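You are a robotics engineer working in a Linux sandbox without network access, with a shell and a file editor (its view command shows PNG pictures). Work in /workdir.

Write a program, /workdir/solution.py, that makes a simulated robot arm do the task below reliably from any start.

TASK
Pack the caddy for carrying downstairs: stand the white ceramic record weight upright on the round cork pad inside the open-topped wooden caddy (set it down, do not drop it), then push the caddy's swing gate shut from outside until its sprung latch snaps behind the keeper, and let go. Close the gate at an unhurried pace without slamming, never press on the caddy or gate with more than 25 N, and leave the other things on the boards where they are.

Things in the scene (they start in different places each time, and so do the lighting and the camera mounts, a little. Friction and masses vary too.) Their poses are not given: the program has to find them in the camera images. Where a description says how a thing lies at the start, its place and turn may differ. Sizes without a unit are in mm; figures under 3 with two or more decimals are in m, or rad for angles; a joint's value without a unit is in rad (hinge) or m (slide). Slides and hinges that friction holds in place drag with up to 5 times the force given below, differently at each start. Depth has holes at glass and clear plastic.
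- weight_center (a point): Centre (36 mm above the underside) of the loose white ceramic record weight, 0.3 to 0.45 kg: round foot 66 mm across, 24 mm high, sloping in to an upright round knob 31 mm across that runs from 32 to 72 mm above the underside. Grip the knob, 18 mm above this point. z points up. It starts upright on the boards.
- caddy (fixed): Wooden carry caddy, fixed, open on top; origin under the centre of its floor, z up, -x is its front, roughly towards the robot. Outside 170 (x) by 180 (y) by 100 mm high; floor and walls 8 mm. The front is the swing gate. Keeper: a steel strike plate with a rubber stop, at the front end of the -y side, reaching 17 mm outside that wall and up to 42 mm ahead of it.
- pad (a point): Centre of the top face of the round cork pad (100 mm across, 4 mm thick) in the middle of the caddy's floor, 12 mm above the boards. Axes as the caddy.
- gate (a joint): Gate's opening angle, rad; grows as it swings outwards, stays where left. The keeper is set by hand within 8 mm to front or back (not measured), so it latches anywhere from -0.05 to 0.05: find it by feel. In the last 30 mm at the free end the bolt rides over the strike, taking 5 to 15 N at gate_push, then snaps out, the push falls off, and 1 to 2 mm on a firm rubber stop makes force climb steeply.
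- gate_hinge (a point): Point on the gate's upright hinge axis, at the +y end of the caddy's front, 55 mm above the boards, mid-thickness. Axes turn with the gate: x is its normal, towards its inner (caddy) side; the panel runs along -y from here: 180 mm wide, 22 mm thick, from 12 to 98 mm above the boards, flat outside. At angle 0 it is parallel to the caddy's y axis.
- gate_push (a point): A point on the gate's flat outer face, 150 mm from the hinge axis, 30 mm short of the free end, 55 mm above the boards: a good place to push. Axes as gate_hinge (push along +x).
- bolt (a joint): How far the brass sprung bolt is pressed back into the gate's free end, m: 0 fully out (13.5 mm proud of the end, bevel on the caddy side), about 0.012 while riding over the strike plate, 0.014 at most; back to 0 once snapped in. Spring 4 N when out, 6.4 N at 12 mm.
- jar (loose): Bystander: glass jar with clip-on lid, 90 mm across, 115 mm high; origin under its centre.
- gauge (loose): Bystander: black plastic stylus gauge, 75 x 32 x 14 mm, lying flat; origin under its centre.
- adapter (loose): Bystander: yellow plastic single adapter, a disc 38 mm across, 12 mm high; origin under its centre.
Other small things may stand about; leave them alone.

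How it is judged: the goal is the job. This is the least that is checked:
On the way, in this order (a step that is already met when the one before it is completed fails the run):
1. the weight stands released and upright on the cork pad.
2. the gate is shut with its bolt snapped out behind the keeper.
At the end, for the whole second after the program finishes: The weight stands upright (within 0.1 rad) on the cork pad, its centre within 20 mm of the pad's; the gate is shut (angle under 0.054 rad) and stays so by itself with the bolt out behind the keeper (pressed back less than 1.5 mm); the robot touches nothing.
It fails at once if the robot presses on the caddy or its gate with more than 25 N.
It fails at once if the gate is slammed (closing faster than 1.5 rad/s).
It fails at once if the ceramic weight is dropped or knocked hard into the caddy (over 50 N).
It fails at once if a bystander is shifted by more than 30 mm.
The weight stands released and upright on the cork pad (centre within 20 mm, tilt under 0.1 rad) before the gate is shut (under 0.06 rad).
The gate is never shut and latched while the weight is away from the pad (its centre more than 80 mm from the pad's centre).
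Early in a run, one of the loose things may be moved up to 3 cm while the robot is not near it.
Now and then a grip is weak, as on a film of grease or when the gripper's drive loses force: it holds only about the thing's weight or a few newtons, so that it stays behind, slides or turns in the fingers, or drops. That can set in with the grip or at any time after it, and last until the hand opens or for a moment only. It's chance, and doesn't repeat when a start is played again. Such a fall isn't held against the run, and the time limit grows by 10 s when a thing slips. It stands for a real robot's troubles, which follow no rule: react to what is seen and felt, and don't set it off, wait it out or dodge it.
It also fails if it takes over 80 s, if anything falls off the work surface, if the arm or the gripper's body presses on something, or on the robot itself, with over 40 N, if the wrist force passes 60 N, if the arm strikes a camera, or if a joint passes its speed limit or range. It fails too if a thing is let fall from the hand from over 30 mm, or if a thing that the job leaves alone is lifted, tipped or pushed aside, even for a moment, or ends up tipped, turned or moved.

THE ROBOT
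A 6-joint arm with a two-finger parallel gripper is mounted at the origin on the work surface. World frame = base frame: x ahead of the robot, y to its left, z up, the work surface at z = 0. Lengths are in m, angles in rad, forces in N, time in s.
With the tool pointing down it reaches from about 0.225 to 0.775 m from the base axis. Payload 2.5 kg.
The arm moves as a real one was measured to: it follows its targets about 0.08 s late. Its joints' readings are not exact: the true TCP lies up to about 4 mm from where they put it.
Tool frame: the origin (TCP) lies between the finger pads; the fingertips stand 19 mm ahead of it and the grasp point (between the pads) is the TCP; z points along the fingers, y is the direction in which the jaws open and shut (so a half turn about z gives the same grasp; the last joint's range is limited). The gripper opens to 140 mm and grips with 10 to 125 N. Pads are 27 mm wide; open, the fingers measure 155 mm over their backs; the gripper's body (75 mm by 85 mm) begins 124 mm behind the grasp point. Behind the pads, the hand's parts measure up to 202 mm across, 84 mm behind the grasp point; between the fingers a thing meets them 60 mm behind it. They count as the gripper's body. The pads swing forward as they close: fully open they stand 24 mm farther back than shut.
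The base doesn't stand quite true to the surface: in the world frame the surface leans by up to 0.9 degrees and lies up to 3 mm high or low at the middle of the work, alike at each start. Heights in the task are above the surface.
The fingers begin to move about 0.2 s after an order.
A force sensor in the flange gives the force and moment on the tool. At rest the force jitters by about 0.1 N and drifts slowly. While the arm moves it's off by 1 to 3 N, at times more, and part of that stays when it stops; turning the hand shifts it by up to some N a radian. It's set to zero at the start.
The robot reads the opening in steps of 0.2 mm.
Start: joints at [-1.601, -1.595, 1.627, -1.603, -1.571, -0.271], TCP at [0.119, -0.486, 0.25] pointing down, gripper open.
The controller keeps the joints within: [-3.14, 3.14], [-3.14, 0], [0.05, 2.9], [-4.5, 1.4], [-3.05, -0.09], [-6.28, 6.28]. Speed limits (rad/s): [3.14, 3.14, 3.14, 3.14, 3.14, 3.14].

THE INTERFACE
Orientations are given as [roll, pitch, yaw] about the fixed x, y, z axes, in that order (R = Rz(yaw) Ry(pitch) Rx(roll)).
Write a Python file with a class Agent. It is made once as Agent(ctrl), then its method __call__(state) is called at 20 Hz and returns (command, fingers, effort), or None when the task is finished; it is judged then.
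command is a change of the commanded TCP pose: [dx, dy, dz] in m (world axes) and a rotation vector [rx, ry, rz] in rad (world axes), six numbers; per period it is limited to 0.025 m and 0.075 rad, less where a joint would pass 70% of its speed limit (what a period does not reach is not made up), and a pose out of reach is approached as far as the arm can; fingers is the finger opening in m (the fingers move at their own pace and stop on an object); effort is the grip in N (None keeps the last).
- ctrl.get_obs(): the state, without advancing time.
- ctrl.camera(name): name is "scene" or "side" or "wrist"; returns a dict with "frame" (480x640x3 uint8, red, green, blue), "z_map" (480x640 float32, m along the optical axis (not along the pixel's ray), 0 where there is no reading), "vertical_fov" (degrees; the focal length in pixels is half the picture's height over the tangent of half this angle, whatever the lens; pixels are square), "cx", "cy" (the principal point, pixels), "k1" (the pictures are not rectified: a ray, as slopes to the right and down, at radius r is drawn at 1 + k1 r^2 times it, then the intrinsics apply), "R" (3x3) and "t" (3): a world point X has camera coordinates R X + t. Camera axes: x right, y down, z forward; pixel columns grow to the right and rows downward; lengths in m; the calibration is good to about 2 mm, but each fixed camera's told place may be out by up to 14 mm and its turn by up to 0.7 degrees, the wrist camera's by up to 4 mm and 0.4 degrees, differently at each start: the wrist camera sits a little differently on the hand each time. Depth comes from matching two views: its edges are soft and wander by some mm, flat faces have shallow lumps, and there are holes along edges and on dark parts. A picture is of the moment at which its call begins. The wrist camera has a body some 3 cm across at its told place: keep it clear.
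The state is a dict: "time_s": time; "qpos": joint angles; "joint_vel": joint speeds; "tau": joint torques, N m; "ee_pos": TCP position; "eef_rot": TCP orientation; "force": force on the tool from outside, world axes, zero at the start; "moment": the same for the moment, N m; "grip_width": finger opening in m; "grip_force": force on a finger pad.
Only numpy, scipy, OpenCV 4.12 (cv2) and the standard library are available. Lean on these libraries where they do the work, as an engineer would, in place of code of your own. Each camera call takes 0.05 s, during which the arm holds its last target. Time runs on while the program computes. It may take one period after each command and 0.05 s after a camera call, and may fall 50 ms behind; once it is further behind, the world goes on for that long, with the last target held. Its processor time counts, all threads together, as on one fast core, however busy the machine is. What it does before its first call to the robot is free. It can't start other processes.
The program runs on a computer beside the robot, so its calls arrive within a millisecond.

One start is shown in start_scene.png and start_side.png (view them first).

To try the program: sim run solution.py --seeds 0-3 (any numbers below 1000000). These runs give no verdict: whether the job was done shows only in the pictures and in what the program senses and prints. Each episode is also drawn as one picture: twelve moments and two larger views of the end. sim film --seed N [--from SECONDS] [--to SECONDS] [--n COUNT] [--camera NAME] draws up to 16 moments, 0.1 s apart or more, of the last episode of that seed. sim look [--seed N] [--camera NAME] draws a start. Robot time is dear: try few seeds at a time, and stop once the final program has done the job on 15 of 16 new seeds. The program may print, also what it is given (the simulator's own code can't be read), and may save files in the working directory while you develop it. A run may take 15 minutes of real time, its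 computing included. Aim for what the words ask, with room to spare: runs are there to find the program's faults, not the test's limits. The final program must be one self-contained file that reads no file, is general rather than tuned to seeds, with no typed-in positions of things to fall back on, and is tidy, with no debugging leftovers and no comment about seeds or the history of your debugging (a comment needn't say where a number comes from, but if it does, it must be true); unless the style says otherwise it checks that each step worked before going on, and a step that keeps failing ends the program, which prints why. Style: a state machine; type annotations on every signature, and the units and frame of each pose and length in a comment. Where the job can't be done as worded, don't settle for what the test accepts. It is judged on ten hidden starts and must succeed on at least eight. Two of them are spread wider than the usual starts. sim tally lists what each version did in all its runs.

View /workdir/start_scene.png

View /workdir/start_side.png

```bash
cd /workdir; ls -la; sim --help; sim run --help; sim look --help; sim film --help; python3 -V; nproc
```

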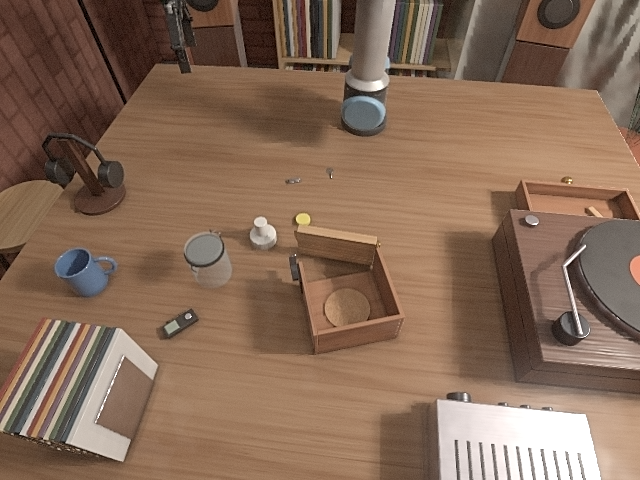

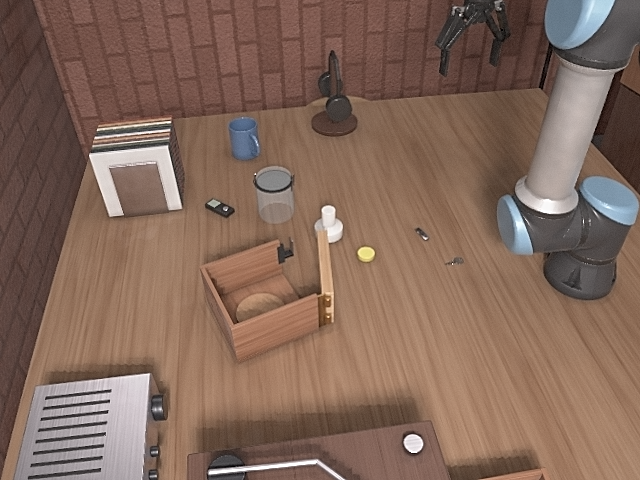

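```text
total 912
drwxr-xr-x  3 agent agent   4096 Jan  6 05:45 .
drwxr-xr-x 23 root  root    4096 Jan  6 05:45 ..
drwxr-xr-x  2 agent agent   4096 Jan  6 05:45 pics
-rw-r--r--  1 agent agent 463205 Jan  1  1970 start_scene.png
-rw-r--r--  1 agent agent 452861 Jan  1  1970 start_side.png
usage: sim [-h] {run,look,film,tally} ...

positional arguments:
  {run,look,film,tally}

options:
  -h, --help            show this help message and exit
usage: sim run [-h] [--seeds SEEDS] [--film] program

positional arguments:
  program

options:
  -h, --help     show this help message and exit
  --seeds SEEDS
  --film
usage: sim look [-h] [--seed SEED] [--camera CAMERA]

options:
  -h, --help       show this help message and exit
  --seed SEED
  --camera CAMERA
usage: sim film [-h] [--seed SEED] [--from START] [--to STOP] [--n N]
                [--camera CAMERA]

options:
  -h, --help       show this help message and exit
  --seed SEED
  --from START
  --to STOP
  --n N
  --camera CAMERA
Python 3.13.15
4
```

```bash
cd /workdir; for s in 1 2 3 4 5 6 7 8; do sim look --seed $s --camera scene; done; sim look --seed 1 --camera wrist; ls pics; python3 -c "import matplotlib; print('mpl')"; python3 -c "import scipy,numpy;print(scipy.__version__,numpy.__version__)"
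```

```text
picture: /workdir/pics/look_1.png
picture: /workdir/pics/look_2.png
picture: /workdir/pics/look_3.png
picture: /workdir/pics/look_4.png
picture: /workdir/pics/look_5.png
picture: /workdir/pics/look_6.png
picture: /workdir/pics/look_7.png
picture: /workdir/pics/look_8.png
picture: /workdir/pics/look_9.png
look_1.png
look_2.png
look_3.png
look_4.png
look_5.png
look_6.png
look_7.png
look_8.png
look_9.png
1.16.1 2.3.5
Traceback (most recent call last):
  File "<string>", line 1, in <module>
    import matplotlib; print('mpl')
    ^^^^^^^^^^^^^^^^^
ModuleNotFoundError: No module named 'matplotlib'
```

```bash
cd /workdir; python3 -c "
import cv2,numpy as np
I=[cv2.imread(f'pics/look_{i}.png') for i in range(1,10)]
print([i.shape for i in I])
cv2.imwrite('m.png',np.vstack([np.hstack(I[k:k+3]) for k in (0,3,6)]))"
```

View /workdir/m.png

```text
[(480, 640, 3), (480, 640, 3), (480, 640, 3), (480, 640, 3), (480, 640, 3), (480, 640, 3), (480, 640, 3), (480, 640, 3), (480, 640, 3)]
```

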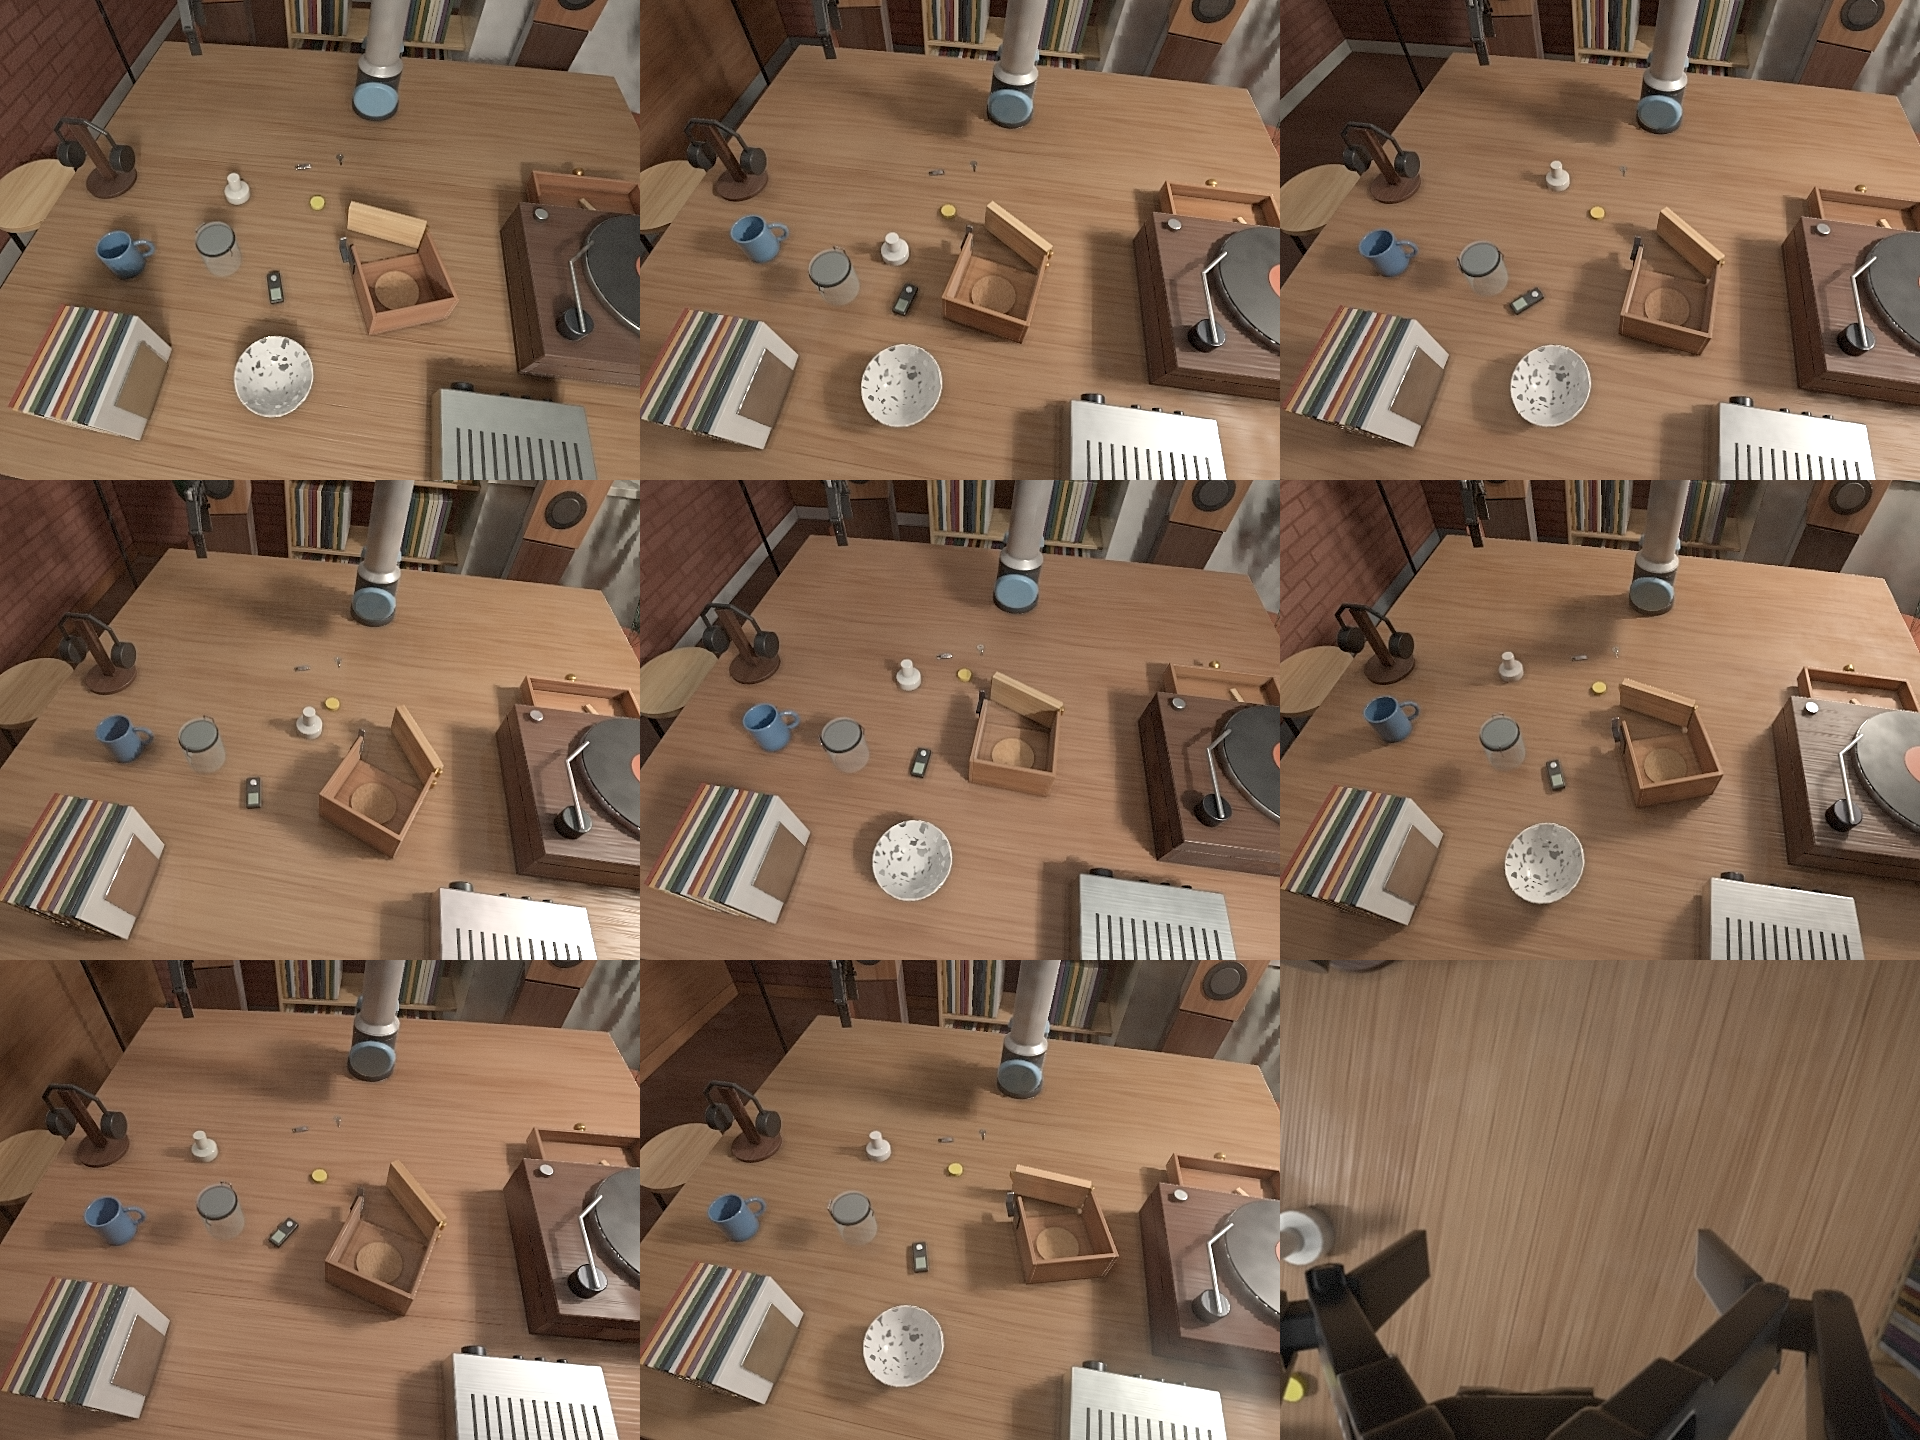

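```bash
cd /workdir; mkdir -p data; cat > cap.py <<'E'
import numpy as np, pickle, time, os
from scipy.spatial.transform import Rotation as Rot
np.set_printoptions(precision=4,suppress=True)
class Agent:
    def __init__(s,ctrl):
        s.c=ctrl; s.g=s.run(); s.d=[]
    def __call__(s,st):
        s.st=st
        return next(s.g,None)
    def snap(s,n):
        c=s.c.camera(n); s.d.append((n,c,s.c.get_obs()))
        if n=='wrist':
            R=Rot.from_euler('xyz',s.st['eef_rot']).as_matrix()
            print('cam in tool',R.T@(-c['R'].T@c['t']-s.st['ee_pos']),'\n',R.T@c['R'].T)
        print(n,c['vertical_fov'],c['cx'],c['cy'],c['k1'],-c['R'].T@c['t'])
    def go(s,p,R,T,w=0.14):
        p0=s.p.copy();R0=s.R; rv=(R*R0.inv()).as_rotvec(); n=int(T*20)
        for i in range(1,n+1):
            u=i/n;u=u*u*(3-2*u)
            q=p0+(np.array(p)-p0)*u;Q=Rot.from_rotvec(rv*u)*R0
            cmd=np.r_[q-s.p,(Q*s.R.inv()).as_rotvec()];s.p=q;s.R=Q
            yield cmd,w,None
        for i in range(8): yield np.zeros(6),w,None
        print(s.st['time_s'],s.st['ee_pos'],s.p,s.st['eef_rot'],s.st['qpos'],s.st['force'])
    def run(s):
        print(s.st)
        s.p=np.array(s.st['ee_pos']);s.R=Rot.from_euler('xyz',s.st['eef_rot'])
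        for n in('scene','side','wrist'): s.snap(n)
        R0=s.R
        yield from s.go([0.40,-0.2,0.28],Rot.from_euler('z',0.0)*R0,2)
        s.snap('wrist')
        yield from s.go([0.50,0.05,0.28],Rot.from_euler('z',1.57)*R0,2)
        s.snap('wrist')
        yield from s.go([0.55,0.05,0.20],Rot.from_euler('z',1.57)*R0,1,0.0)
        for i in range(20): yield np.zeros(6),0.0,None
        s.snap('wrist');s.snap('scene');s.snap('side')
        pickle.dump(s.d,open(f'data/cap_{len(os.listdir("data"))}.pkl','wb'))
E
sim run cap.py --seeds 1-2; ls data
```

```text
seed 1: ran (8.9 s)
  peaks (forces smoothed over 0.04 s; joint_speed as a share of its limit): {'wrist_N': 0.79, 'joint_speed': 0.23}
  printed:
    {'time_s': 0.0, 'qpos': array([-1.6013, -1.5945,  1.6272, -1.6035, -1.5708, -0.2713]), 'joint_vel': array([-0.0002,  0.0006, -0.0019, -0.0001,  0.0024,  0.0018]), 'tau': array([ -0.2485, -22.2137, -23.7026,  -2.7109,   0.0497,   0.0494]), 'ee_pos': array([ 0.1192, -0.4856,  0.2502]), 'eef_rot': array([ 3.1416, -0.    , -1.33  ]), 'force': array([0., 0., 0.]), 'moment': array([0.0078, 0.0052, 0.0029]), 'grip_force': 0.0, 'grip_width': 0.14007}
    scene 63.468563717702416 319.53234371688137 236.09567349994177 -0.045037772998509744 [ 1.0678 -0.0251  0.8134]
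    side 46.37752297962248 319.1759420731919 249.04691172930401 -0.08936548442166928 [0.6608 0.73   0.8623]
    cam in tool [ 0.0689  0.012  -0.2053] 
     [[ 0.0006 -0.9784 -0.2067]
     [ 1.      0.0007 -0.0002]
     [ 0.0003 -0.2067  0.9784]]
    wrist 61.58883184831814 309.93407519751685 239.60991895902782 -0.05409729126761943 [ 0.1241 -0.5553  0.4555]
    2.55 [ 0.4  -0.2   0.28] [ 0.4  -0.2   0.28] [ 3.1416  0.     -1.33  ] [-0.7679 -1.7237  1.668  -1.5151 -1.5708  0.562 ] [-0.1319  0.2878 -0.4011]
    cam in tool [ 0.0689  0.012  -0.2053] 
     [[ 0.0006 -0.9784 -0.2067]
     [ 1.      0.0007 -0.0002]
     [ 0.0003 -0.2067  0.9784]]
    wrist 61.58883184831814 309.93407519751685 239.60991895902782 -0.05409729126761943 [ 0.4048 -0.2698  0.4853]
    5.0 [0.5  0.05 0.28] [0.5  0.05 0.28] [ 3.1416 -0.      0.24  ] [-0.1703 -1.5881  1.5449 -1.5276 -1.5708 -0.4103] [0.8801 7.8461 0.2209]
    cam in tool [ 0.0689  0.012  -0.2053] 
     [[ 0.0006 -0.9784 -0.2067]
     [ 1.      0.0007 -0.0002]
     [ 0.0003 -0.2067  0.9784]]
    wrist 61.58883184831814 309.93407519751685 239.60991895902782 -0.05409729126761943 [0.5698 0.0548 0.4853]
    6.45 [0.55 0.05 0.2 ] [0.55 0.05 0.2 ] [ 3.1416 -0.      0.24  ] [-0.1544 -1.4566  1.6112 -1.7254 -1.5708 -0.3944] [0.8145 8.2345 0.006 ]
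    cam in tool [ 0.0689  0.012  -0.2053] 
     [[ 0.0006 -0.9784 -0.2067]
     [ 1.      0.0007 -0.0002]
     [ 0.0003 -0.2067  0.9784]]
    wrist 61.58883184831814 309.93407519751685 239.60991895902782 -0.05409729126761943 [0.6198 0.0548 0.4053]
    scene 63.468563717702416 319.53234371688137 236.09567349994177 -0.045037772998509744 [ 1.0678 -0.0251  0.8134]
    side 46.37752297962248 319.1759420731919 249.04691172930401 -0.08936548442166928 [0.6608 0.73   0.8623]
seed 2: ran (8.9 s)
  peaks (forces smoothed over 0.04 s; joint_speed as a share of its limit): {'wrist_N': 0.79, 'joint_speed': 0.23}
  printed:
    {'time_s': 0.0, 'qpos': array([-1.6013, -1.5945,  1.6272, -1.6035, -1.5708, -0.2713]), 'joint_vel': array([-0.0005, -0.0008,  0.0014,  0.0008,  0.0014, -0.0017]), 'tau': array([ -0.2598, -22.2605, -23.7309,  -2.7198,  -0.0041,  -0.0382]), 'ee_pos': array([ 0.1192, -0.4856,  0.2502]), 'eef_rot': array([ 3.1416, -0.    , -1.33  ]), 'force': array([0., 0., 0.]), 'moment': array([-0.0001,  0.0011,  0.0009]), 'grip_force': 0.0, 'grip_width': 0.14007}
    scene 63.468563717702416 319.53234371688137 236.09567349994177 -0.045037772998509744 [ 1.0502 -0.0154  0.8072]
    side 46.37752297962248 319.1759420731919 249.04691172930401 -0.08936548442166928 [0.648  0.7457 0.8719]
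    cam in tool [ 0.0689  0.012  -0.2053] 
     [[ 0.0006 -0.9784 -0.2067]
     [ 1.      0.0007 -0.0002]
     [ 0.0003 -0.2067  0.9784]]
    wrist 61.58883184831814 309.93407519751685 239.60991895902782 -0.05409729126761943 [ 0.1241 -0.5553  0.4555]
    2.55 [ 0.4  -0.2   0.28] [ 0.4  -0.2   0.28] [ 3.1416  0.     -1.33  ] [-0.768  -1.7237  1.668  -1.5151 -1.5708  0.562 ] [-0.4389 -0.412   0.1038]
    cam in tool [ 0.0689  0.012  -0.2053] 
     [[ 0.0006 -0.9784 -0.2067]
     [ 1.      0.0007 -0.0002]
     [ 0.0003 -0.2067  0.9784]]
    wrist 61.58883184831814 309.93407519751685 239.60991895902782 -0.05409729126761943 [ 0.4048 -0.2698  0.4853]
    5.0 [0.5  0.05 0.28] [0.5  0.05 0.28] [ 3.1416 -0.      0.24  ] [-0.1703 -1.5881  1.5449 -1.5276 -1.5708 -0.4103] [-0.502   2.2937  0.0857]
    cam in tool [ 0.0689  0.012  -0.2053] 
     [[ 0.0006 -0.9784 -0.2067]
     [ 1.      0.0007 -0.0002]
     [ 0.0003 -0.2067  0.9784]]
    wrist 61.58883184831814 309.93407519751685 239.60991895902782 -0.05409729126761943 [0.5698 0.0548 0.4853]
    6.45 [0.55 0.05 0.2 ] [0.55 0.05 0.2 ] [3.1416 0.     0.24  ] [-0.1544 -1.4566  1.6112 -1.7254 -1.5708 -0.3944] [-0.7251  2.4646  0.218 ]
    cam in tool [ 0.0689  0.012  -0.2053] 
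     [[ 0.0006 -0.9784 -0.2067]
     [ 1.      0.0007 -0.0002]
     [ 0.0003 -0.2067  0.9784]]
    wrist 61.58883184831814 309.93407519751685 239.60991895902782 -0.05409729126761943 [0.6198 0.0548 0.4053]
    scene 63.468563717702416 319.53234371688137 236.09567349994177 -0.045037772998509744 [ 1.0502 -0.0154  0.8072]
    side 46.37752297962248 319.1759420731919 249.04691172930401 -0.08936548442166928 [0.648  0.7457 0.8719]
seed 1 drawn, picture: /workdir/pics/film_2_1.png
seed 2 drawn, picture: /workdir/pics/film_2_2.png
2 run
cap_0.pkl
cap_1.pkl
```

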